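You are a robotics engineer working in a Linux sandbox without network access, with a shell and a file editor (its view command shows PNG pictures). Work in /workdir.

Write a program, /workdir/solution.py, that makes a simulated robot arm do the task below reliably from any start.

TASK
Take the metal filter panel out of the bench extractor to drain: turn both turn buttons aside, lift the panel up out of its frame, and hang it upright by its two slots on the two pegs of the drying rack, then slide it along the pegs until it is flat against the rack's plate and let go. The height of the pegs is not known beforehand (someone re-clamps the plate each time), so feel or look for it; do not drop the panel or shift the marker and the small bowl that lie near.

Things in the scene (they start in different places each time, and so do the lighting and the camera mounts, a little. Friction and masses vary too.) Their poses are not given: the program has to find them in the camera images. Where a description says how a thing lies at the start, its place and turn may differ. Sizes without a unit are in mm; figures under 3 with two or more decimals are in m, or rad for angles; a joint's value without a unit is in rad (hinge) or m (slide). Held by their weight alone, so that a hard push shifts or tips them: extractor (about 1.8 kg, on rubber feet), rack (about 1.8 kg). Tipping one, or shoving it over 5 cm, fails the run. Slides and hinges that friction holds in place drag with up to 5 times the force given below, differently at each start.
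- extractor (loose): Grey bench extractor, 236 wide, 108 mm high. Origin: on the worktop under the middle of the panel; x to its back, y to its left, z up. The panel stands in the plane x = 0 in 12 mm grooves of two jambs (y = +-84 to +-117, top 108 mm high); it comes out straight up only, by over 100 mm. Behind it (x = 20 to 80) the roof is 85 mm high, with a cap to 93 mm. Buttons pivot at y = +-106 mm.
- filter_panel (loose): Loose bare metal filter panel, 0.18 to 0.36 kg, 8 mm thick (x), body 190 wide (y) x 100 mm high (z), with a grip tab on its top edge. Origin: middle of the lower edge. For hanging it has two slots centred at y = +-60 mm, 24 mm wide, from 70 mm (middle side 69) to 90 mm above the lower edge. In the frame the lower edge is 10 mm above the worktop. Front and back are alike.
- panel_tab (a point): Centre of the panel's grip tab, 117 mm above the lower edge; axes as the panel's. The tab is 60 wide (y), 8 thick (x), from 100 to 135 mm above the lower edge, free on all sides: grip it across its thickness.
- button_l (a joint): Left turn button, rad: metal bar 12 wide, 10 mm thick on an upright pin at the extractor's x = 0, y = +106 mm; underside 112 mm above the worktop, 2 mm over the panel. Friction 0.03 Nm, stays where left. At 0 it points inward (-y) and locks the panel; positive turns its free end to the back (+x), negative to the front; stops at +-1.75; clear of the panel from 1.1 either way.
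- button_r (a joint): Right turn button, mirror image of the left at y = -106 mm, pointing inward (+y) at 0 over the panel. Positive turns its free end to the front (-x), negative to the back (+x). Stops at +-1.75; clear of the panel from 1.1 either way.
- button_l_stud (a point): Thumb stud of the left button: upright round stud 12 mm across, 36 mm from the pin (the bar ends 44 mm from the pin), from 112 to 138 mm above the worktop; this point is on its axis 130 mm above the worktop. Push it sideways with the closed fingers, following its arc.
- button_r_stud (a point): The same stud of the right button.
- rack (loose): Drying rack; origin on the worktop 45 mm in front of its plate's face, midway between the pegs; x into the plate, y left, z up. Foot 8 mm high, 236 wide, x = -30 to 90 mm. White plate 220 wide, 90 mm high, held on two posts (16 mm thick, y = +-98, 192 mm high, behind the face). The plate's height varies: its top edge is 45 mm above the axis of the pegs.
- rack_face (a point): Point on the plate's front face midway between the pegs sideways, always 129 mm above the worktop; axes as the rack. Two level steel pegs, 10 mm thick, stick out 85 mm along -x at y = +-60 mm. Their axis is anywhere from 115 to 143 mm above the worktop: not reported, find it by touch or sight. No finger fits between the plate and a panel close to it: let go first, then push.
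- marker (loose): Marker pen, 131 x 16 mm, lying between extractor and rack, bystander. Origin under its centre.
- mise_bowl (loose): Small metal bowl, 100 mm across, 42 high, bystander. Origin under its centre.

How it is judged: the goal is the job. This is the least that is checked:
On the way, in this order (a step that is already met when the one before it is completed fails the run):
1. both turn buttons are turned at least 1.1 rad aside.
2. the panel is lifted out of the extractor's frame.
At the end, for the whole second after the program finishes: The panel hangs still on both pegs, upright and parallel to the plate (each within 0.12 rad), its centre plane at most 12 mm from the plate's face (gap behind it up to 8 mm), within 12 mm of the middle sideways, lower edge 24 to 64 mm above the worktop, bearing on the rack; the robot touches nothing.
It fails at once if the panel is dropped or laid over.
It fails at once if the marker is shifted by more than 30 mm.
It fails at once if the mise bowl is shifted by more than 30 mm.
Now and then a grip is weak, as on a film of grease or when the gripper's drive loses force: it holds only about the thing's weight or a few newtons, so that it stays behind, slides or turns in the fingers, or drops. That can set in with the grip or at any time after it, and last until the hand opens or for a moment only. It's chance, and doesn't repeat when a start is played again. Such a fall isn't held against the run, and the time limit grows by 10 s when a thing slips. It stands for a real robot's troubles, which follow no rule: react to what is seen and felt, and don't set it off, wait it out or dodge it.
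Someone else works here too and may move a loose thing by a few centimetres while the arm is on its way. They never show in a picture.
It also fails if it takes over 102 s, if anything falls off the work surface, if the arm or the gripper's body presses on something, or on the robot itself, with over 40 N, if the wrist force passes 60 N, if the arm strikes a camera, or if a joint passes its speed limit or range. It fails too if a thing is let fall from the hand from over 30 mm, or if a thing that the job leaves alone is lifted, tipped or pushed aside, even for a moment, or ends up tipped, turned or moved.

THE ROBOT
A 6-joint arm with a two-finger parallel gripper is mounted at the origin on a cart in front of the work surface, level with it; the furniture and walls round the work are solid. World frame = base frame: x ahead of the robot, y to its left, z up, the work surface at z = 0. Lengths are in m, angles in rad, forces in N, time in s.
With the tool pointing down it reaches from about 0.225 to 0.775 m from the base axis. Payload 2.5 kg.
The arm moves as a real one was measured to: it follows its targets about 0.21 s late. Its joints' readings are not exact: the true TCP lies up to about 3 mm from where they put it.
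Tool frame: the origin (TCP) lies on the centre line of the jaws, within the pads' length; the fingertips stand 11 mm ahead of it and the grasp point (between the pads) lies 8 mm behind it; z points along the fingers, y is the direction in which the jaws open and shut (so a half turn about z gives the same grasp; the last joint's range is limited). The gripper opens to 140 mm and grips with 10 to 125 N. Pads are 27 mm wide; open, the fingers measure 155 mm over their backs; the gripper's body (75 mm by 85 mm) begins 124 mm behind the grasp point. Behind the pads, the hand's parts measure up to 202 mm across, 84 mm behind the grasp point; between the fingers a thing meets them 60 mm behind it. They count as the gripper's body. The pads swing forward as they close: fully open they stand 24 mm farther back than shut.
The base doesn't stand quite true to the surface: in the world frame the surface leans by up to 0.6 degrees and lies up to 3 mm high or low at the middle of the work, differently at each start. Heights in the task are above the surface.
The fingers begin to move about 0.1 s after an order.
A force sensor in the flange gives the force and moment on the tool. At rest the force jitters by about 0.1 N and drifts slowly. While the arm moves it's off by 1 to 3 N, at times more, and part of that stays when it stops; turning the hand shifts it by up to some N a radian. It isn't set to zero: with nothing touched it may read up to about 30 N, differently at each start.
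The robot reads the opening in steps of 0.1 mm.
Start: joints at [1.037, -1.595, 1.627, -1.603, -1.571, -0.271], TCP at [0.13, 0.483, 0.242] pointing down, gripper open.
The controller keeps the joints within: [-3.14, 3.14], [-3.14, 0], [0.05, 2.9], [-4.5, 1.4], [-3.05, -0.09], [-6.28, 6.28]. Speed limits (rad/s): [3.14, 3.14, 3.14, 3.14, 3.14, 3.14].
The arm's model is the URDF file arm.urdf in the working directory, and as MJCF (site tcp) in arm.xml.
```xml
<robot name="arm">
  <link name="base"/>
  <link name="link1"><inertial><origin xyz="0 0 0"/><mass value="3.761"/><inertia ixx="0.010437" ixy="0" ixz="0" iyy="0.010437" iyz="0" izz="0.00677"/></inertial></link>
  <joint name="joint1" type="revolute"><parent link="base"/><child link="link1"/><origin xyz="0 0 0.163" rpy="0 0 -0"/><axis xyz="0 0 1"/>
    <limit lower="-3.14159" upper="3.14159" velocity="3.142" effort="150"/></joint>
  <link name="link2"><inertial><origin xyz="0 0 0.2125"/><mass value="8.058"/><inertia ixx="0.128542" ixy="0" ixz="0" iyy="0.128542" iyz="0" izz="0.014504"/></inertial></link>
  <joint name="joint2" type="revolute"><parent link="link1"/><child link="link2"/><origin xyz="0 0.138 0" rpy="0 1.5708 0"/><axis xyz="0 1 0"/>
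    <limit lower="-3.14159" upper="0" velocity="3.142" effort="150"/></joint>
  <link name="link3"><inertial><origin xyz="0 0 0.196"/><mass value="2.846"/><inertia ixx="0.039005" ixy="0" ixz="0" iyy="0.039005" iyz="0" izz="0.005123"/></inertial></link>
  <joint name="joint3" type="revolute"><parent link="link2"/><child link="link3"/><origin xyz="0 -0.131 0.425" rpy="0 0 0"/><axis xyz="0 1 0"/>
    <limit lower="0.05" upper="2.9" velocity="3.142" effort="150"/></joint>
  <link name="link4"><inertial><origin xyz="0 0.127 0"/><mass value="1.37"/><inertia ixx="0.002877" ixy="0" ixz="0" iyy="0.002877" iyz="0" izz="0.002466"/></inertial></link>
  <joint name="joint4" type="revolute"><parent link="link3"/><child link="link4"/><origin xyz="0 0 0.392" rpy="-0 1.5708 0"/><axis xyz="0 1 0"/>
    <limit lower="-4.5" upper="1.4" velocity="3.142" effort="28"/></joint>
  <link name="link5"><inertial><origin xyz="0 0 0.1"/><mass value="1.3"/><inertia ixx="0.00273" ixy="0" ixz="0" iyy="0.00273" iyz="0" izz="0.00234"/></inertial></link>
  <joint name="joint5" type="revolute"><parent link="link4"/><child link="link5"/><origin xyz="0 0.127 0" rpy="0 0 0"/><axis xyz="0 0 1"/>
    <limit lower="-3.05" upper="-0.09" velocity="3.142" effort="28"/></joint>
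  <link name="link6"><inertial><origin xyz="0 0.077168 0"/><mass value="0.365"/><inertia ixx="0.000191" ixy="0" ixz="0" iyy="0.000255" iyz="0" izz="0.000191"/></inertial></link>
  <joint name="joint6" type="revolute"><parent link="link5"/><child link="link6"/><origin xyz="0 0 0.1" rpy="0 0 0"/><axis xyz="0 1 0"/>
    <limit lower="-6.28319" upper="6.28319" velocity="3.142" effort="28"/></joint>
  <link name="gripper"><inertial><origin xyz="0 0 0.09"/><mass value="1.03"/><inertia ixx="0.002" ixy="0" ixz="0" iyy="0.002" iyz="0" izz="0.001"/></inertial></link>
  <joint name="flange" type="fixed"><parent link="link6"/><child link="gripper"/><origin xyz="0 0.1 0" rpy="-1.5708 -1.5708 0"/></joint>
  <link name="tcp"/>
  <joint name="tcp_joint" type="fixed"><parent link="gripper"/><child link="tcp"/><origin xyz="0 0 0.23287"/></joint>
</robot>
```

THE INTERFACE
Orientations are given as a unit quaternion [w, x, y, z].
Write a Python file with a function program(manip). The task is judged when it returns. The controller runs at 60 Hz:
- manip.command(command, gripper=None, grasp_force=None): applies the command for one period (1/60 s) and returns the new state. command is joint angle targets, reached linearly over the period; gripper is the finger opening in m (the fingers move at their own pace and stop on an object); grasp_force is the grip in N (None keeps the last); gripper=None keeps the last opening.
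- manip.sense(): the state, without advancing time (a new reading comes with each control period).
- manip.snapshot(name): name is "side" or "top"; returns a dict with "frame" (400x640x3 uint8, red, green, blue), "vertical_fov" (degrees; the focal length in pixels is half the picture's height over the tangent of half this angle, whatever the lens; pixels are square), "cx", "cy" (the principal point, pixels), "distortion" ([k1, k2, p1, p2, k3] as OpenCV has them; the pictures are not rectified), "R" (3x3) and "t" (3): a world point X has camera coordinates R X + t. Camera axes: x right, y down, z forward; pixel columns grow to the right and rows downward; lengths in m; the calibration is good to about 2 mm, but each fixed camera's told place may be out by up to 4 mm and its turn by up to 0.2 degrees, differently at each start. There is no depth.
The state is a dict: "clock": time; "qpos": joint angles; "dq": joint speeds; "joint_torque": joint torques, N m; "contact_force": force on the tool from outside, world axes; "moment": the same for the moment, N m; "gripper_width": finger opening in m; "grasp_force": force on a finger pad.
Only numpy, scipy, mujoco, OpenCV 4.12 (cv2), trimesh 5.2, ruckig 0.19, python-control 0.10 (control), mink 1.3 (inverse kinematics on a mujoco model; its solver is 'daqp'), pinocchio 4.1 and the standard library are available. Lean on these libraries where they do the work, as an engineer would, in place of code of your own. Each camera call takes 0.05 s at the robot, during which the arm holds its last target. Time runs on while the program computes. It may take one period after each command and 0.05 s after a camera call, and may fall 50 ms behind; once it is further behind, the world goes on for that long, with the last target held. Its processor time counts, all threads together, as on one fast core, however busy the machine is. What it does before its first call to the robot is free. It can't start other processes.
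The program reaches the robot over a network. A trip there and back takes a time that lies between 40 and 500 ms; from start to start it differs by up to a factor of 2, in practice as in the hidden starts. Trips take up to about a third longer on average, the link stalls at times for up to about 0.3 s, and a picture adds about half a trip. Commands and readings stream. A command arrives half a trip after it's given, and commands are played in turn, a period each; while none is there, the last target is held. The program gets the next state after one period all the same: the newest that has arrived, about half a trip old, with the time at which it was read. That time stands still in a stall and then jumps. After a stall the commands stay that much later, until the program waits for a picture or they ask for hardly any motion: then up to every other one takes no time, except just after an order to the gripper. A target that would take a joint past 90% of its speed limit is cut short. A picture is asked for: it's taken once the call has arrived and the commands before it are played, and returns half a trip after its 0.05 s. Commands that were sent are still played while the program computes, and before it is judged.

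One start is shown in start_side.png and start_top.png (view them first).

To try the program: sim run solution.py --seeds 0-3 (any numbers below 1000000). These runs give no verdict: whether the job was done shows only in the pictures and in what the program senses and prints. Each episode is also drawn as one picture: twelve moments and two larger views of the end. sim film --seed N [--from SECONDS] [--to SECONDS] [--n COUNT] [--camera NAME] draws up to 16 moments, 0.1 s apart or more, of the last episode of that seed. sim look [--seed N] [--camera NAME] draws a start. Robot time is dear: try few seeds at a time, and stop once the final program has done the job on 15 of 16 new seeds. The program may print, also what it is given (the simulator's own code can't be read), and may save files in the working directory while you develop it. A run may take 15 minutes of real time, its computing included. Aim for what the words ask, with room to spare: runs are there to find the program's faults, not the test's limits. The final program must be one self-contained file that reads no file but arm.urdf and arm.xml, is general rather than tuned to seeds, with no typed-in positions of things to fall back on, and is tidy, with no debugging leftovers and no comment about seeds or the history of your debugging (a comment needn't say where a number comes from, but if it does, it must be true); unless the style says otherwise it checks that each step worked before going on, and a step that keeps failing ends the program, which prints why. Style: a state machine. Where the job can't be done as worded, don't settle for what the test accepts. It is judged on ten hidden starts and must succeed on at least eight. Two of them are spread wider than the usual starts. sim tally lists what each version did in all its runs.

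View /workdir/start_side.png

View /workdir/start_top.png

```bash
cd /workdir; ls -la; cat arm.xml; sim --help; sim run --help; sim look --help; nproc
```

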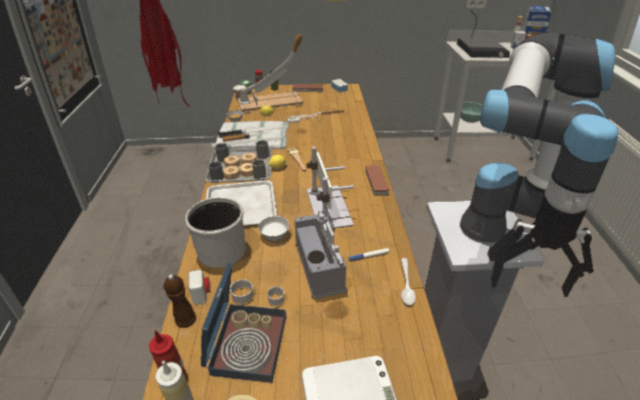

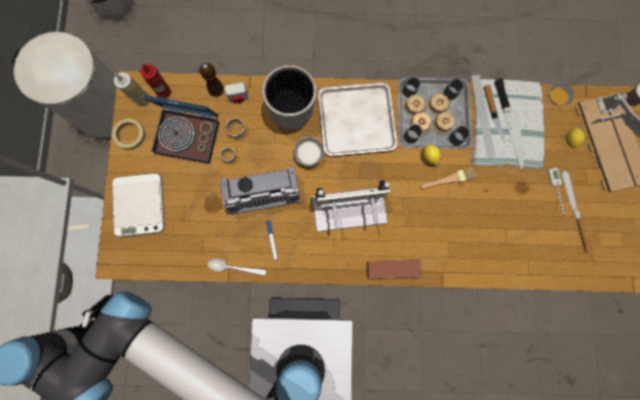

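```text
total 784
drwxr-xr-x  3 agent agent   4096 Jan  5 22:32 .
drwxr-xr-x 23 root  root    4096 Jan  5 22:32 ..
-rw-r--r--  1 agent agent   2854 Jan  1  1970 arm.urdf
-rw-r--r--  1 agent agent   1910 Jan  1  1970 arm.xml
drwxr-xr-x  2 agent agent   4096 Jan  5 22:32 pics
-rw-r--r--  1 agent agent 393300 Jan  1  1970 start_side.png
-rw-r--r--  1 agent agent 381779 Jan  1  1970 start_top.png
<mujoco model="arm">
  <compiler angle="radian" eulerseq="XYZ"/>
  <worldbody>
    <body name="link1" pos="0 0 0.163" euler="0 0 -0">
      <joint name="joint1" axis="0 0 1" range="-3.14159 3.14159" armature="2.92"/>
      <inertial pos="0 0 0" mass="3.761" fullinertia="0.010437 0.010437 0.00677 0 0 0"/>
      <body name="link2" pos="0 0.138 0" euler="0 1.5708 0">
        <joint name="joint2" axis="0 1 0" range="-3.14159 0" armature="2.93"/>
        <inertial pos="0 0 0.2125" mass="8.058" fullinertia="0.128542 0.128542 0.014504 0 0 0"/>
        <body name="link3" pos="0 -0.131 0.425" euler="0 0 0">
          <joint name="joint3" axis="0 1 0" range="0.05 2.9" armature="2.59"/>
          <inertial pos="0 0 0.196" mass="2.846" fullinertia="0.039005 0.039005 0.005123 0 0 0"/>
          <body name="link4" pos="0 0 0.392" euler="-0 1.5708 0">
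            <joint name="joint4" axis="0 1 0" range="-4.5 1.4" armature="0.304"/>
            <inertial pos="0 0.127 0" mass="1.37" fullinertia="0.002877 0.002877 0.002466 0 0 0"/>
            <body name="link5" pos="0 0.127 0" euler="0 0 0">
              <joint name="joint5" axis="0 0 1" range="-3.05 -0.09" armature="0.299"/>
              <inertial pos="0 0 0.1" mass="1.3" fullinertia="0.00273 0.00273 0.00234 0 0 0"/>
              <body name="link6" pos="0 0 0.1" euler="0 0 0">
                <joint name="joint6" axis="0 1 0" range="-6.28319 6.28319" armature="0.292"/>
                <inertial pos="0 0.077168 0" mass="0.365" fullinertia="0.000191 0.000255 0.000191 0 0 0"/>
                <body name="gripper" pos="0 0.1 0" euler="-1.5708 -1.5708 0">
                  <inertial pos="0 0 0.090" mass="1.03" diaginertia="0.002 0.002 0.001"/>
                  <site name="tcp" pos="0 0 0.23287"/>
                </body>
              </body>
            </body>
          </body>
        </body>
      </body>
    </body>
  </worldbody>
</mujoco>usage: sim [-h] {run,look,film,tally} ...

positional arguments:
  {run,look,film,tally}

options:
  -h, --help            show this help message and exit
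usage: sim run [-h] [--seeds SEEDS] [--film] program

positional arguments:
  program

options:
  -h, --help     show this help message and exit
  --seeds SEEDS
  --film
usage: sim look [-h] [--seed SEED] [--camera CAMERA]

options:
  -h, --help       show this help message and exit
  --seed SEED
  --camera CAMERA
4
```

```bash
cd /workdir; mkdir -p data; cat > cap.py <<'E'
import numpy as np, pickle, time, os
def program(manip):
    s0=manip.sense()
    out={'s':s0,'top':[], 'side':[]}
    for i in range(2):
        for c in ('top','side'):
            out[c].append(manip.snapshot(c)); print(c, manip.sense()['clock'])
    print({k:v for k,v in out['top'][0].items() if k!='frame'})
    print({k:v for k,v in out['side'][0].items() if k!='frame'})
    print(s0, os.getcwd())
    n='/workdir/data/cap_%d.pkl'%(int(abs(out['top'][0]['t'][0])*1e7))
    pickle.dump(out,open(n,'wb')); print(n)
E
time sim run cap.py --seeds 0-3; sim look --seed 5; ls pics data; sim tally
```

```text
seed 0: ran (2.22 s)
  peaks (forces smoothed over 0.04 s; joint_speed as a share of its limit): {'wrist_N': 0.04, 'joint_speed': 0.0}
  printed:
    top 0.175
    side 0.4083
    top 0.625
    side 0.8583
    {'vertical_fov': 50.60058952681246, 'cx': 316.6733262887428, 'cy': 197.48280930640072, 'distortion': array([0.0136542, 0.       , 0.       , 0.       , 0.       ]), 'R': array([[ 0.00400419, -0.99998746, -0.00300748],
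           [-0.98232798, -0.00337065, -0.18713733],
           [ 0.18712485,  0.00370367, -0.98232916]]), 't': array([-0.01723781,  0.56000526,  1.31371543])}
    {'vertical_fov': 51.1048480762739, 'cx': 320.7030578665245, 'cy': 198.4759353065623, 'distortion': array([-0.10563241,  0.        ,  0.        ,  0.        ,  0.        ]), 'R': array([[-0.9982834 ,  0.057548  , -0.01088529],
           [ 0.04338709,  0.60179098, -0.79747425],
           [-0.03934238, -0.79657758, -0.60325479]]), 't': array([0.53461429, 0.08847692, 1.37806038])}
    {'clock': 0.0, 'qpos': array([ 1.03668 , -1.594512,  1.627236, -1.603488, -1.5708  , -0.271344]), 'dq': array([ 0.00127847, -0.00070121, -0.00271672, -0.00119064, -0.00202224,
           -0.00030623]), 'joint_torque': array([ 1.45217148e-02, -2.29056265e+01, -2.37005328e+01, -2.64782474e+00,
           -1.48250234e-02,  5.53882319e-03]), 'contact_force': array([  4.48829532,   8.37213823, -14.0071049 ]), 'moment': array([ 0.21612435, -0.26819072, -0.09008822]), 'grasp_force': 0.0, 'gripper_width': 0.139995} /workdir
    /workdir/data/cap_172378.pkl
seed 1: ran (2.18 s)
  peaks (forces smoothed over 0.04 s; joint_speed as a share of its limit): {'wrist_N': 0.03, 'joint_speed': 0.0}
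  printed:
    top 0.1667
    side 0.3833
    top 0.6167
    side 0.825
    {'vertical_fov': 50.60058952681246, 'cx': 316.6733262887428, 'cy': 197.48280930640072, 'distortion': array([0.0136542, 0.       , 0.       , 0.       , 0.       ]), 'R': array([[-0.01909592, -0.99980176,  0.00563762],
           [-0.9877633 ,  0.01799244, -0.1549191 ],
           [ 0.15478696, -0.00852696, -0.98791107]]), 't': array([-0.02490316,  0.52993825,  1.32509545])}
    {'vertical_fov': 51.1048480762739, 'cx': 320.7030578665245, 'cy': 198.4759353065623, 'distortion': array([-0.10563241,  0.        ,  0.        ,  0.        ,  0.        ]), 'R': array([[-0.99737784,  0.07235941,  0.00124551],
           [ 0.04313801,  0.60824236, -0.79257829],
           [-0.05810807, -0.7904463 , -0.60976889]]), 't': array([0.53220511, 0.08050537, 1.40672338])}
    {'clock': 0.0, 'qpos': array([ 1.036704, -1.594488,  1.6272  , -1.603512, -1.570788, -0.271284]), 'dq': array([-0.00054241,  0.00042289, -0.00210729, -0.00044911,  0.00307604,
            0.00216029]), 'joint_torque': array([-2.25008260e-01, -2.25193340e+01, -2.37179359e+01, -2.66396394e+00,
           -6.98648604e-03,  1.28443941e-02]), 'contact_force': array([ 1.17647522, -8.16276271, -3.61681467]), 'moment': array([-0.08377845,  0.03183474, -0.08499286]), 'grasp_force': 0.0, 'gripper_width': 0.139995} /workdir
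    /workdir/data/cap_249031.pkl
seed 2: ran (2.34 s)
  peaks (forces smoothed over 0.04 s; joint_speed as a share of its limit): {'wrist_N': 0.02, 'joint_speed': 0.0}
  printed:
    top 0.1917
    side 0.4583
    top 0.7167
    side 0.975
    {'vertical_fov': 50.60058952681246, 'cx': 316.6733262887428, 'cy': 197.48280930640072, 'distortion': array([0.0136542, 0.       , 0.       , 0.       , 0.       ]), 'R': array([[-0.02866482, -0.99948296, -0.01456473],
           [-0.9826253 ,  0.03084835, -0.18301883],
           [ 0.1833735 ,  0.00906547, -0.98300151]]), 't': array([-0.01138767,  0.54361055,  1.33854777])}
    {'vertical_fov': 51.1048480762739, 'cx': 320.7030578665245, 'cy': 198.4759353065623, 'distortion': array([-0.10563241,  0.        ,  0.        ,  0.        ,  0.        ]), 'R': array([[-0.9977281 ,  0.06434148, -0.01997048],
           [ 0.05552963,  0.6175742 , -0.78454992],
           [-0.03814585, -0.78387645, -0.61974399]]), 't': array([0.55635602, 0.06655609, 1.38821352])}
    {'clock': 0.0, 'qpos': array([ 1.03674 , -1.594488,  1.627224, -1.6035  , -1.570824, -0.271272]), 'dq': array([-0.00084051, -0.00117434,  0.00183464,  0.00129054,  0.00209352,
           -0.00167036]), 'joint_torque': array([ 6.94807055e-02, -2.30289654e+01, -2.36947117e+01, -2.64402400e+00,
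           -1.20158036e-02, -9.92827714e-03]), 'contact_force': array([ -0.33785236,  -2.96141128, -12.06878334]), 'moment': array([ 0.08955956,  0.17107427, -0.04317253]), 'grasp_force': 0.0, 'gripper_width': 0.139995} /workdir
    /workdir/data/cap_113876.pkl
seed 3: ran (2.21 s)
  peaks (forces smoothed over 0.04 s; joint_speed as a share of its limit): {'wrist_N': 0.03, 'joint_speed': 0.0}
  printed:
    top 0.1583
    side 0.3917
    top 0.625
    side 0.85
    {'vertical_fov': 50.60058952681246, 'cx': 316.6733262887428, 'cy': 197.48280930640072, 'distortion': array([0.0136542, 0.       , 0.       , 0.       , 0.       ]), 'R': array([[-0.01233418, -0.99988343, -0.00899945],
           [-0.98362177,  0.01375115, -0.17971957],
           [ 0.17982237,  0.00663536, -0.98367672]]), 't': array([-0.01880099,  0.54088715,  1.33146128])}
    {'vertical_fov': 51.1048480762739, 'cx': 320.7030578665245, 'cy': 198.4759353065623, 'distortion': array([-0.10563241,  0.        ,  0.        ,  0.        ,  0.        ]), 'R': array([[-0.999694  ,  0.02195352,  0.0113999 ],
           [ 0.00473868,  0.62226775, -0.78279013],
           [-0.02427879, -0.78249657, -0.62218137]]), 't': array([0.54169975, 0.08342192, 1.37444166])}
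    {'clock': 0.0, 'qpos': array([ 1.036716, -1.594488,  1.6272  , -1.6035  , -1.570764, -0.271296]), 'dq': array([-0.00122207,  0.00132168,  0.0002643 ,  0.0009155 , -0.00060806,
           -0.00126594]), 'joint_torque': array([ 2.79092455e-01, -2.30789061e+01, -2.36966027e+01, -2.62777674e+00,
            1.19644183e-02, -1.94556206e-03]), 'contact_force': array([4.00683418, 0.11170792, 0.62384653]), 'moment': array([-0.00112586, -0.0524206 , -0.02357905]), 'grasp_force': 0.0, 'gripper_width': 0.139995} /workdir
    /workdir/data/cap_188009.pkl
4 run
picture: /workdir/pics/look_1.png
data:
cap_113876.pkl
cap_172378.pkl
cap_188009.pkl
cap_249031.pkl

pics:
look_1.png
version 1, cap.py: 4 runs, on seeds 0-3; peak wrist force 0 N, highest fall 0 mm, largest shift of a thing to be left alone 0 mm
The program as it stands hasn't run.

real	0m8.693s
user	0m0.032s
sys	0m0.007s
```

```bash
cd /workdir; cd data; mv cap_172378.pkl s0.pkl; mv cap_249031.pkl s1.pkl; mv cap_113876.pkl s2.pkl; mv cap_188009.pkl s3.pkl; cd ..
cat > v.py <<'E'
import pickle,cv2,numpy as np
for c,(x0,y0,w,h) in dict(top=(190,130,240,140),side=(240,120,180,200)).items():
    ims=[]
    for i in range(4):
        d=pickle.load(open(f'data/s{i}.pkl','rb'))
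        f=np.mean([s['frame'] for s in d[c]],0).astype(np.uint8)
        print(np.std(d[c][0]['frame'].astype(float)-d[c][1]['frame']), -d[c][0]['R'].T@d[c][0]['t'])
        ims.append(cv2.resize(f[y0:y0+h,x0:x0+w,::-1],None,fx=4,fy=4,interpolation=cv2.INTER_CUBIC))
    cv2.imwrite(f'{c}.png',np.vstack([np.hstack(ims[:2]),np.hstack(ims[2:])]))
E
python3 v.py; python3 -c "
import cv2;print(cv2.imread('pics/look_1.png').shape)"; sim look --seed 0 --camera foo; sim film --help
```

View /workdir/top.png

View /workdir/side.png

View /workdir/pics/look_1.png

```text
2.3388989428439677 [ 0.30434905 -0.02021558  1.39524702]
2.399043486985068 [ 0.31787051 -0.02313408  1.39131442]
2.364151957740247 [ 0.28838486 -0.04028584  1.41511959]
2.3573892782021977 [ 0.29236995 -0.03507135  1.40676627]
2.4783625454475473 [0.58407399 1.01372141 0.90769902]
2.4517808124538014 [0.60907873 1.02446246 0.9209201 ]
2.4413442304535717 [0.60435079 1.01128779 0.92366426]
2.5699000389031004 [0.57450845 1.0116929  0.91427852]
(400, 640, 3)
usage: sim film [-h] [--seed SEED] [--from START] [--to STOP] [--n N]
                [--camera CAMERA]

options:
  -h, --help       show this help message and exit
  --seed SEED
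  --from START
  --to STOP
  --n N
  --camera CAMERA
refused: cameras: side, top
```

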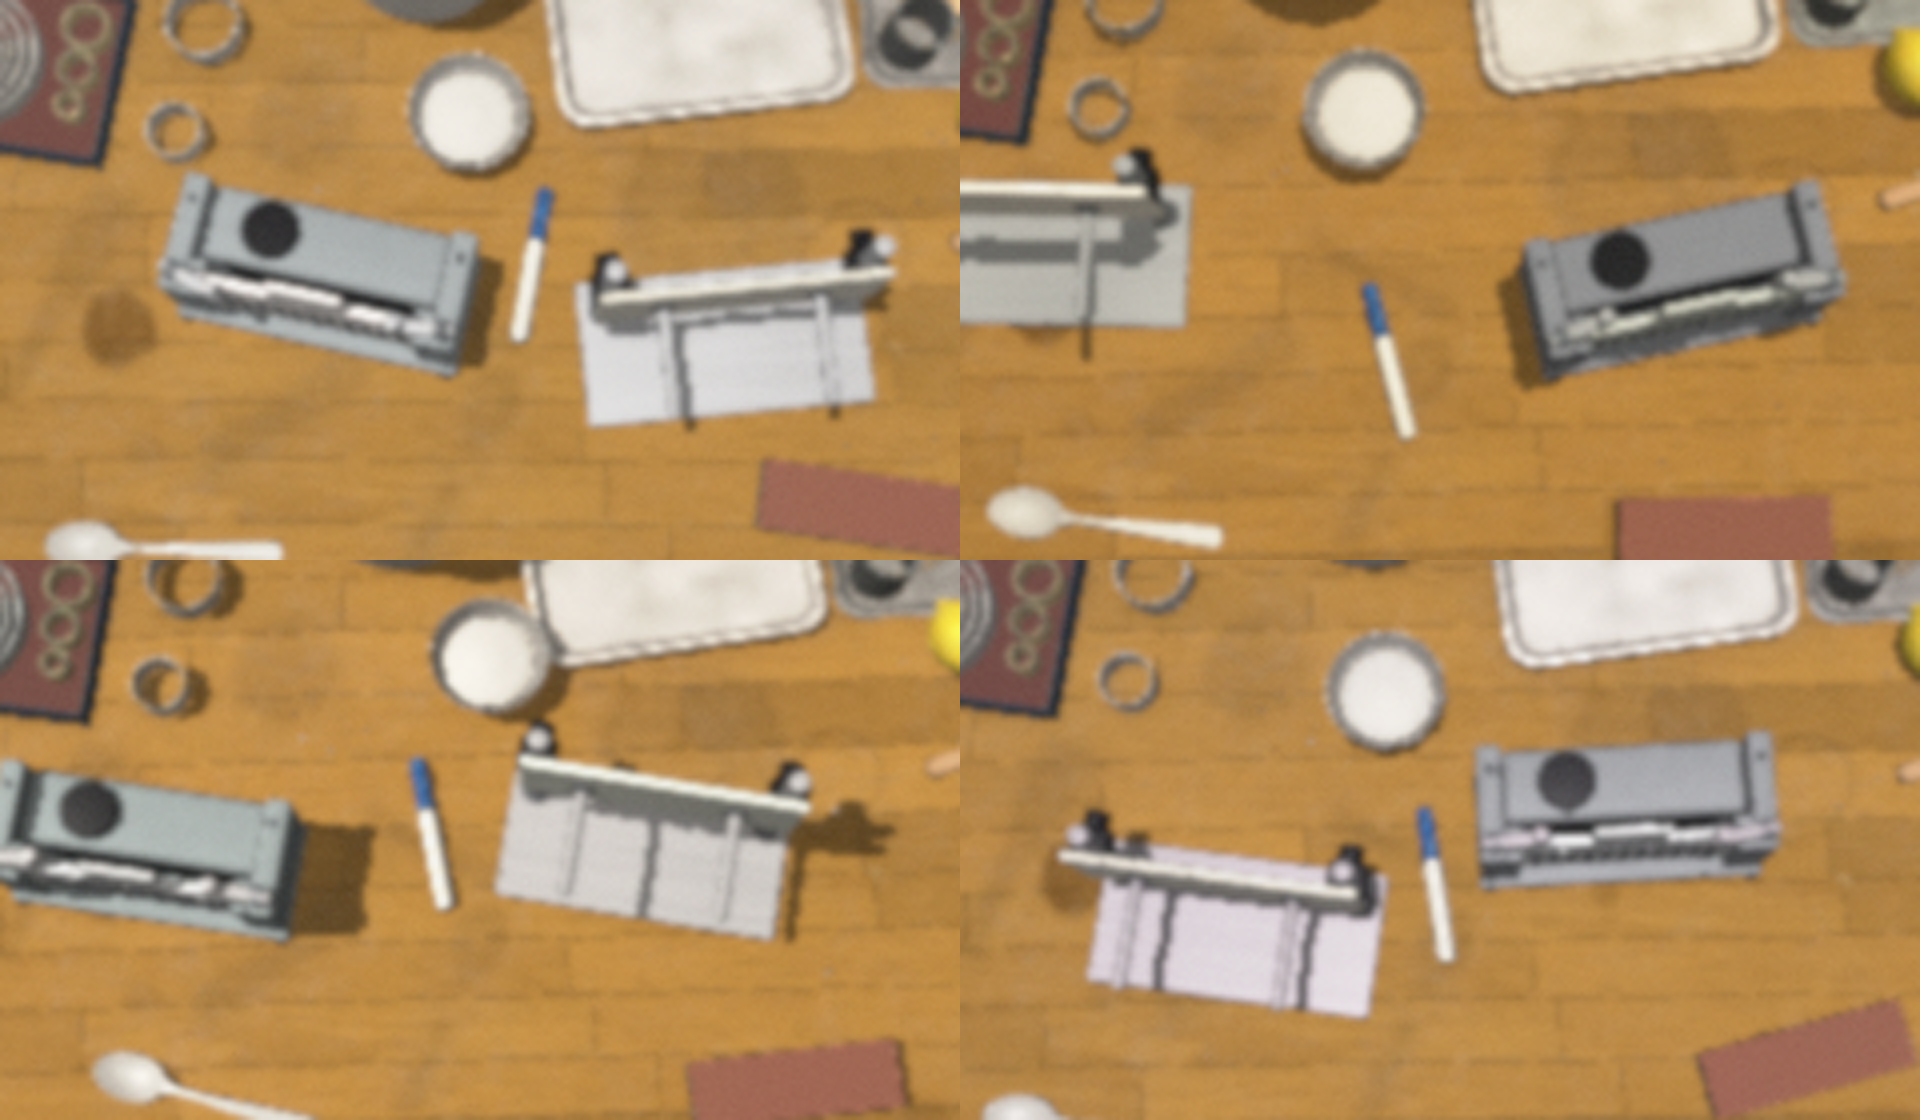

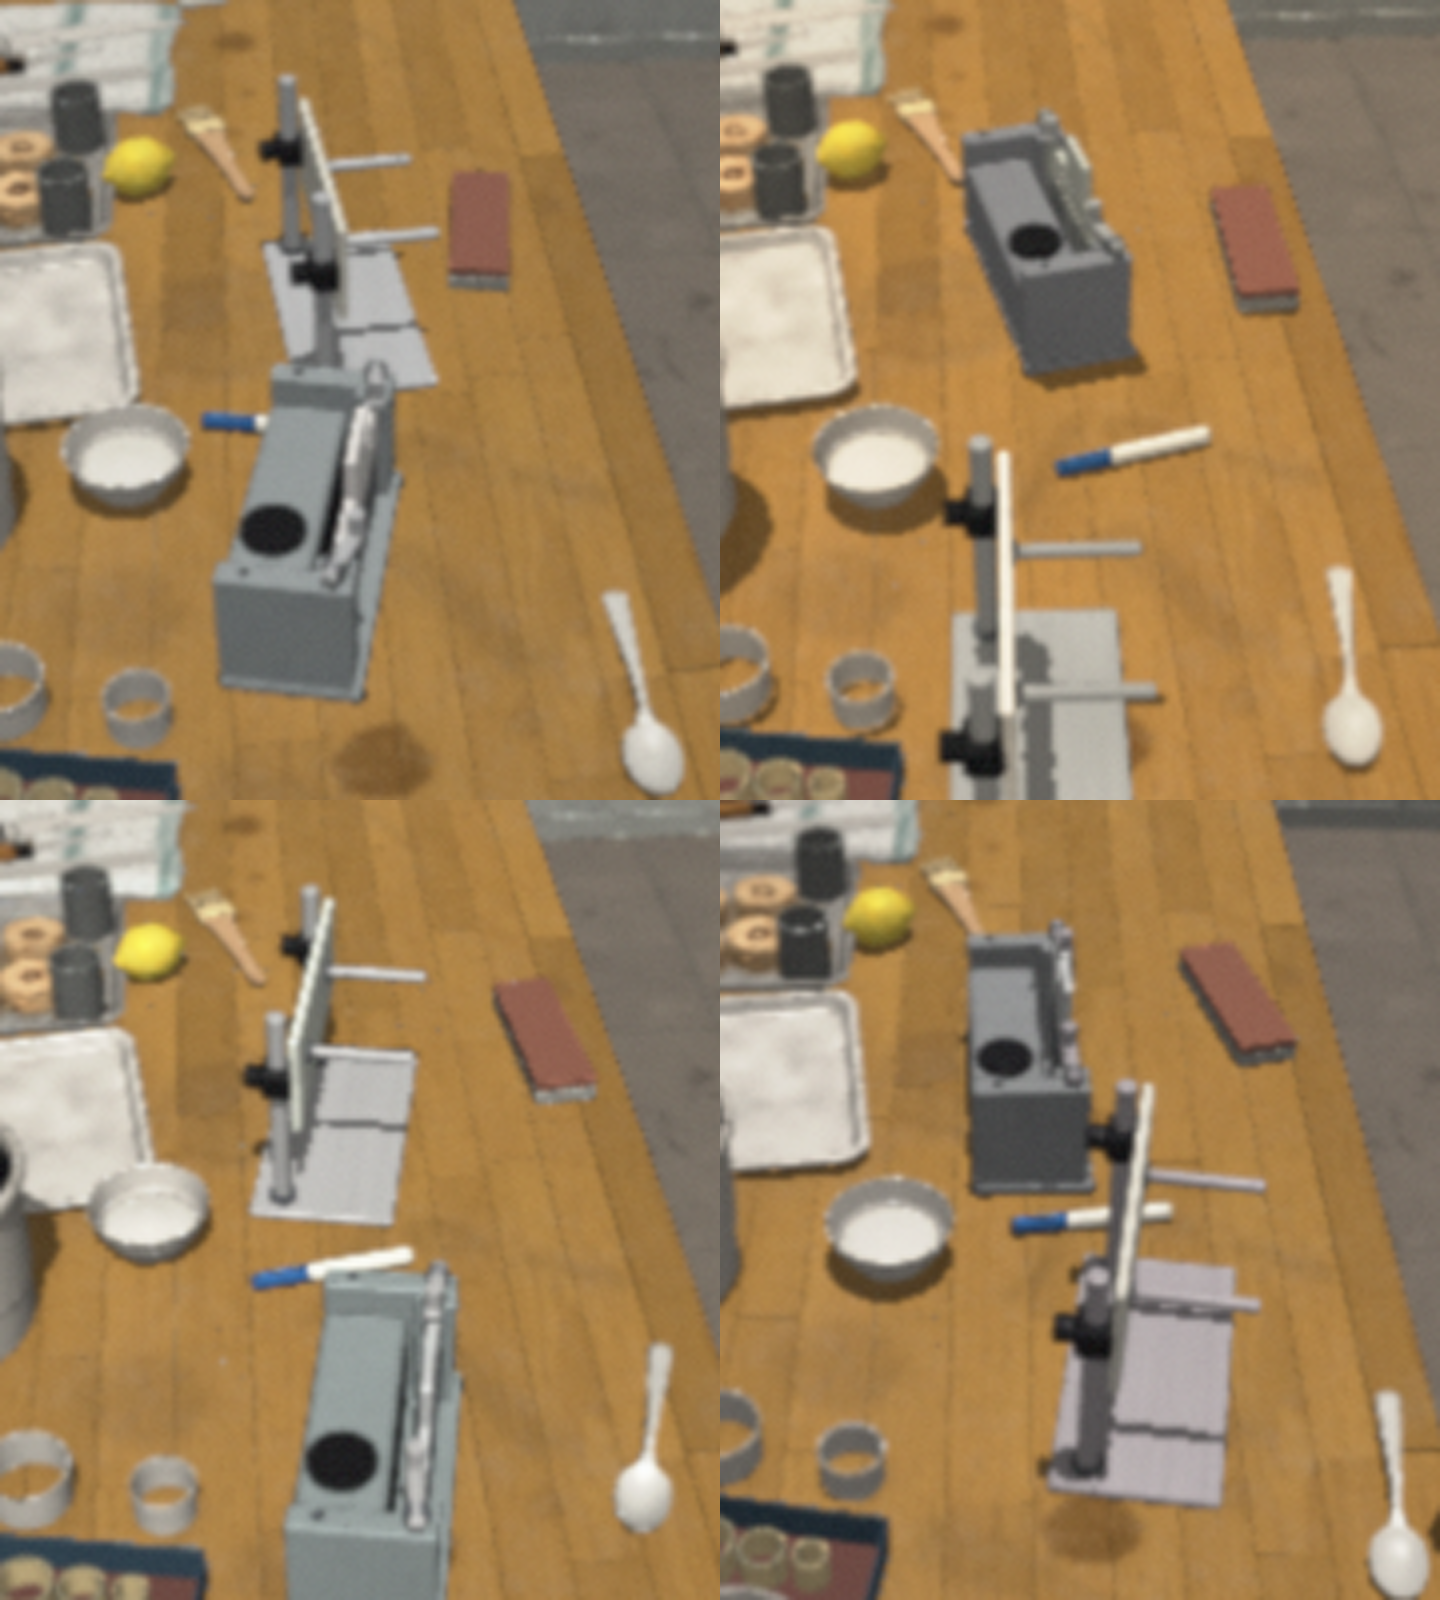

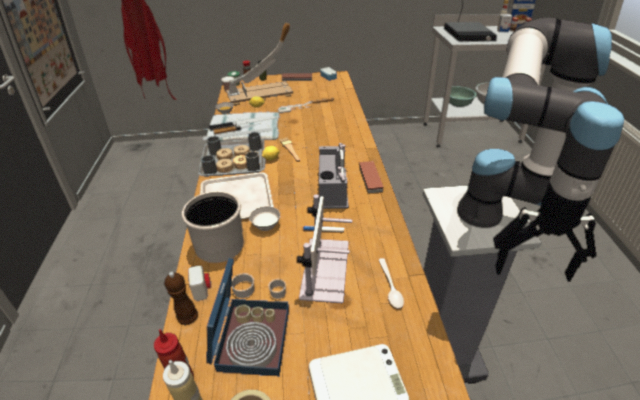

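```bash
cd /workdir; cat > cap.py <<'E'
import numpy as np, pickle
def program(manip):
    out={c:[manip.snapshot(c)] for c in ('top','side')}
    n='/workdir/data/cap_%d.pkl'%(int(abs(out['top'][0]['t'][0])*1e7))
    pickle.dump(out,open(n,'wb')); print(n, manip.sense()['clock'])
E
sim run cap.py --seeds 4-13 > o.txt; i=4; for f in $(grep -o '/workdir/data/cap_[0-9]*.pkl' o.txt); do mv $f data/s$i.pkl; i=$((i+1)); done; grep pkl o.txt
cat > v.py <<'E'
import pickle,cv2,numpy as np
for c,(x0,y0,w,h),n in (('top',(140,110,330,180),4),('side',(230,110,190,250),7)):
    ims=[]
    for i in range(14):
        d=pickle.load(open(f'data/s{i}.pkl','rb'))
        f=d[c][0]['frame']
        ims.append(cv2.resize(f[y0:y0+h,x0:x0+w,::-1],None,fx=1.5,fy=1.5,interpolation=cv2.INTER_CUBIC))
    while len(ims)%n: ims.append(ims[0]*0)
    cv2.imwrite(f'{c}.png',np.vstack([np.hstack(ims[i:i+n]) for i in range(0,len(ims),n)]))
E
python3 v.py
```

View /workdir/top.png

View /workdir/side.png

```text
    /workdir/data/cap_205200.pkl 0.35
    /workdir/data/cap_204436.pkl 0.3583
    /workdir/data/cap_481977.pkl 0.375
    /workdir/data/cap_432264.pkl 0.3667
    /workdir/data/cap_199298.pkl 0.3583
    /workdir/data/cap_172029.pkl 0.3333
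    /workdir/data/cap_340497.pkl 0.3667
    /workdir/data/cap_342536.pkl 0.2917
    /workdir/data/cap_487153.pkl 0.4583
    /workdir/data/cap_101989.pkl 0.45
```

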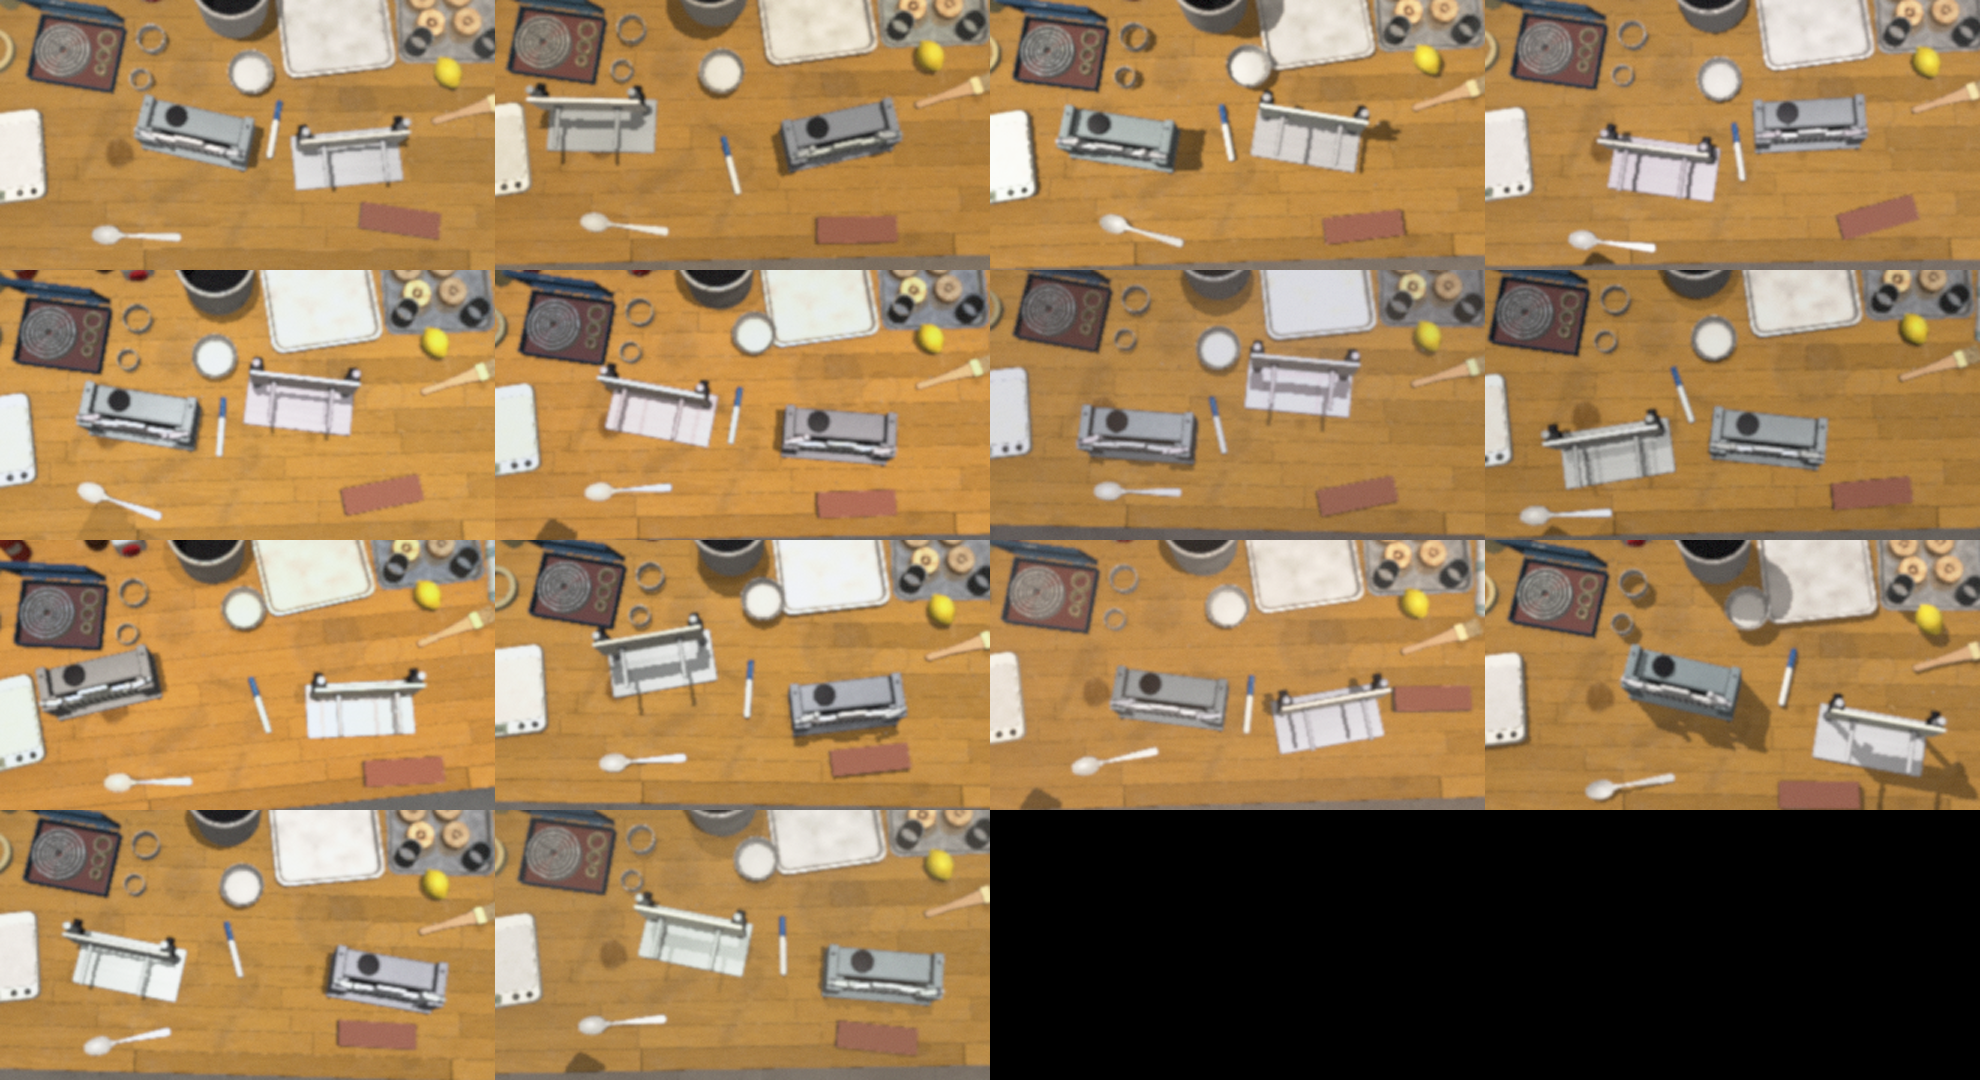

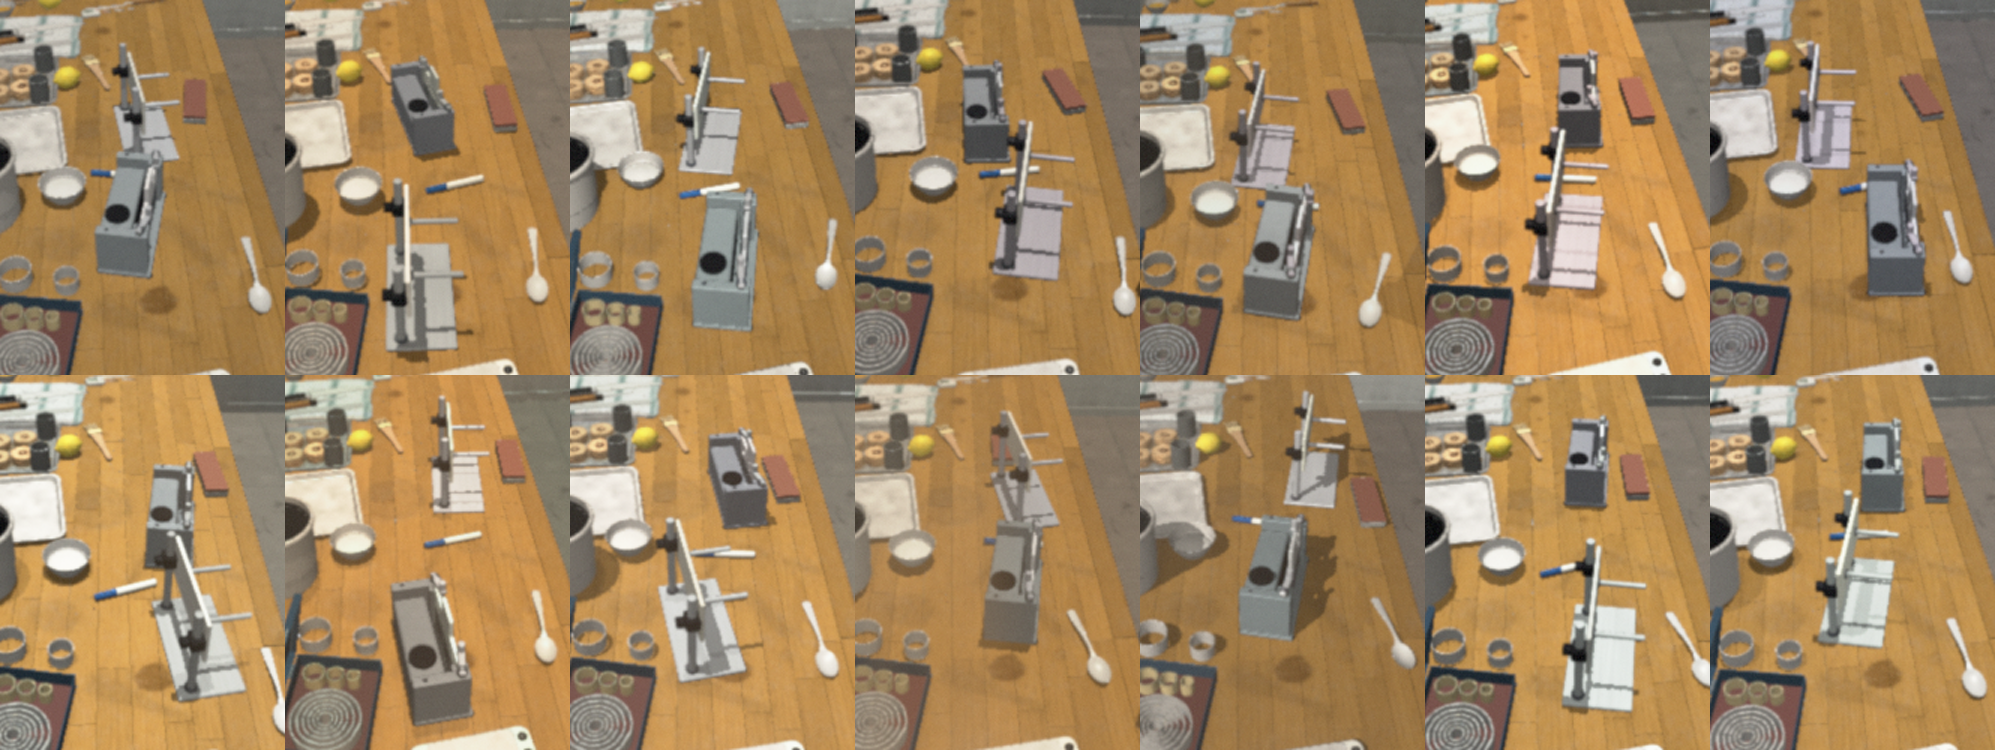

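```bash
cd /workdir; cat > v.py <<'E'
import pickle,cv2,numpy as np
rows=[]
for i,c,x0,y0 in ((8,'top',150,160),(8,'side',255,245),(9,'top',195,145),(9,'side',270,215)):
    f=pickle.load(open(f'data/s{i}.pkl','rb'))[c][0]['frame'].astype(np.float32)
    k=np.median((f[...,2]/(f[...,0]+1))[170:270,250:400]); print(k)
    g=(f[...,2]-k*f[...,0])/(1-k)
    a=f[y0:y0+110,x0:x0+110,::-1]; b=np.dstack([g[y0:y0+110,x0:x0+110]]*3)
    rows.append(cv2.resize(np.vstack([a,b]),None,fx=4.5,fy=4.5,interpolation=cv2.INTER_CUBIC))
cv2.imwrite('a.png',np.hstack(rows).clip(0,255).astype(np.uint8))
E
python3 v.py
```

View /workdir/a.png

```text
0.3472222
0.4009434
0.38235295
0.4484536
```

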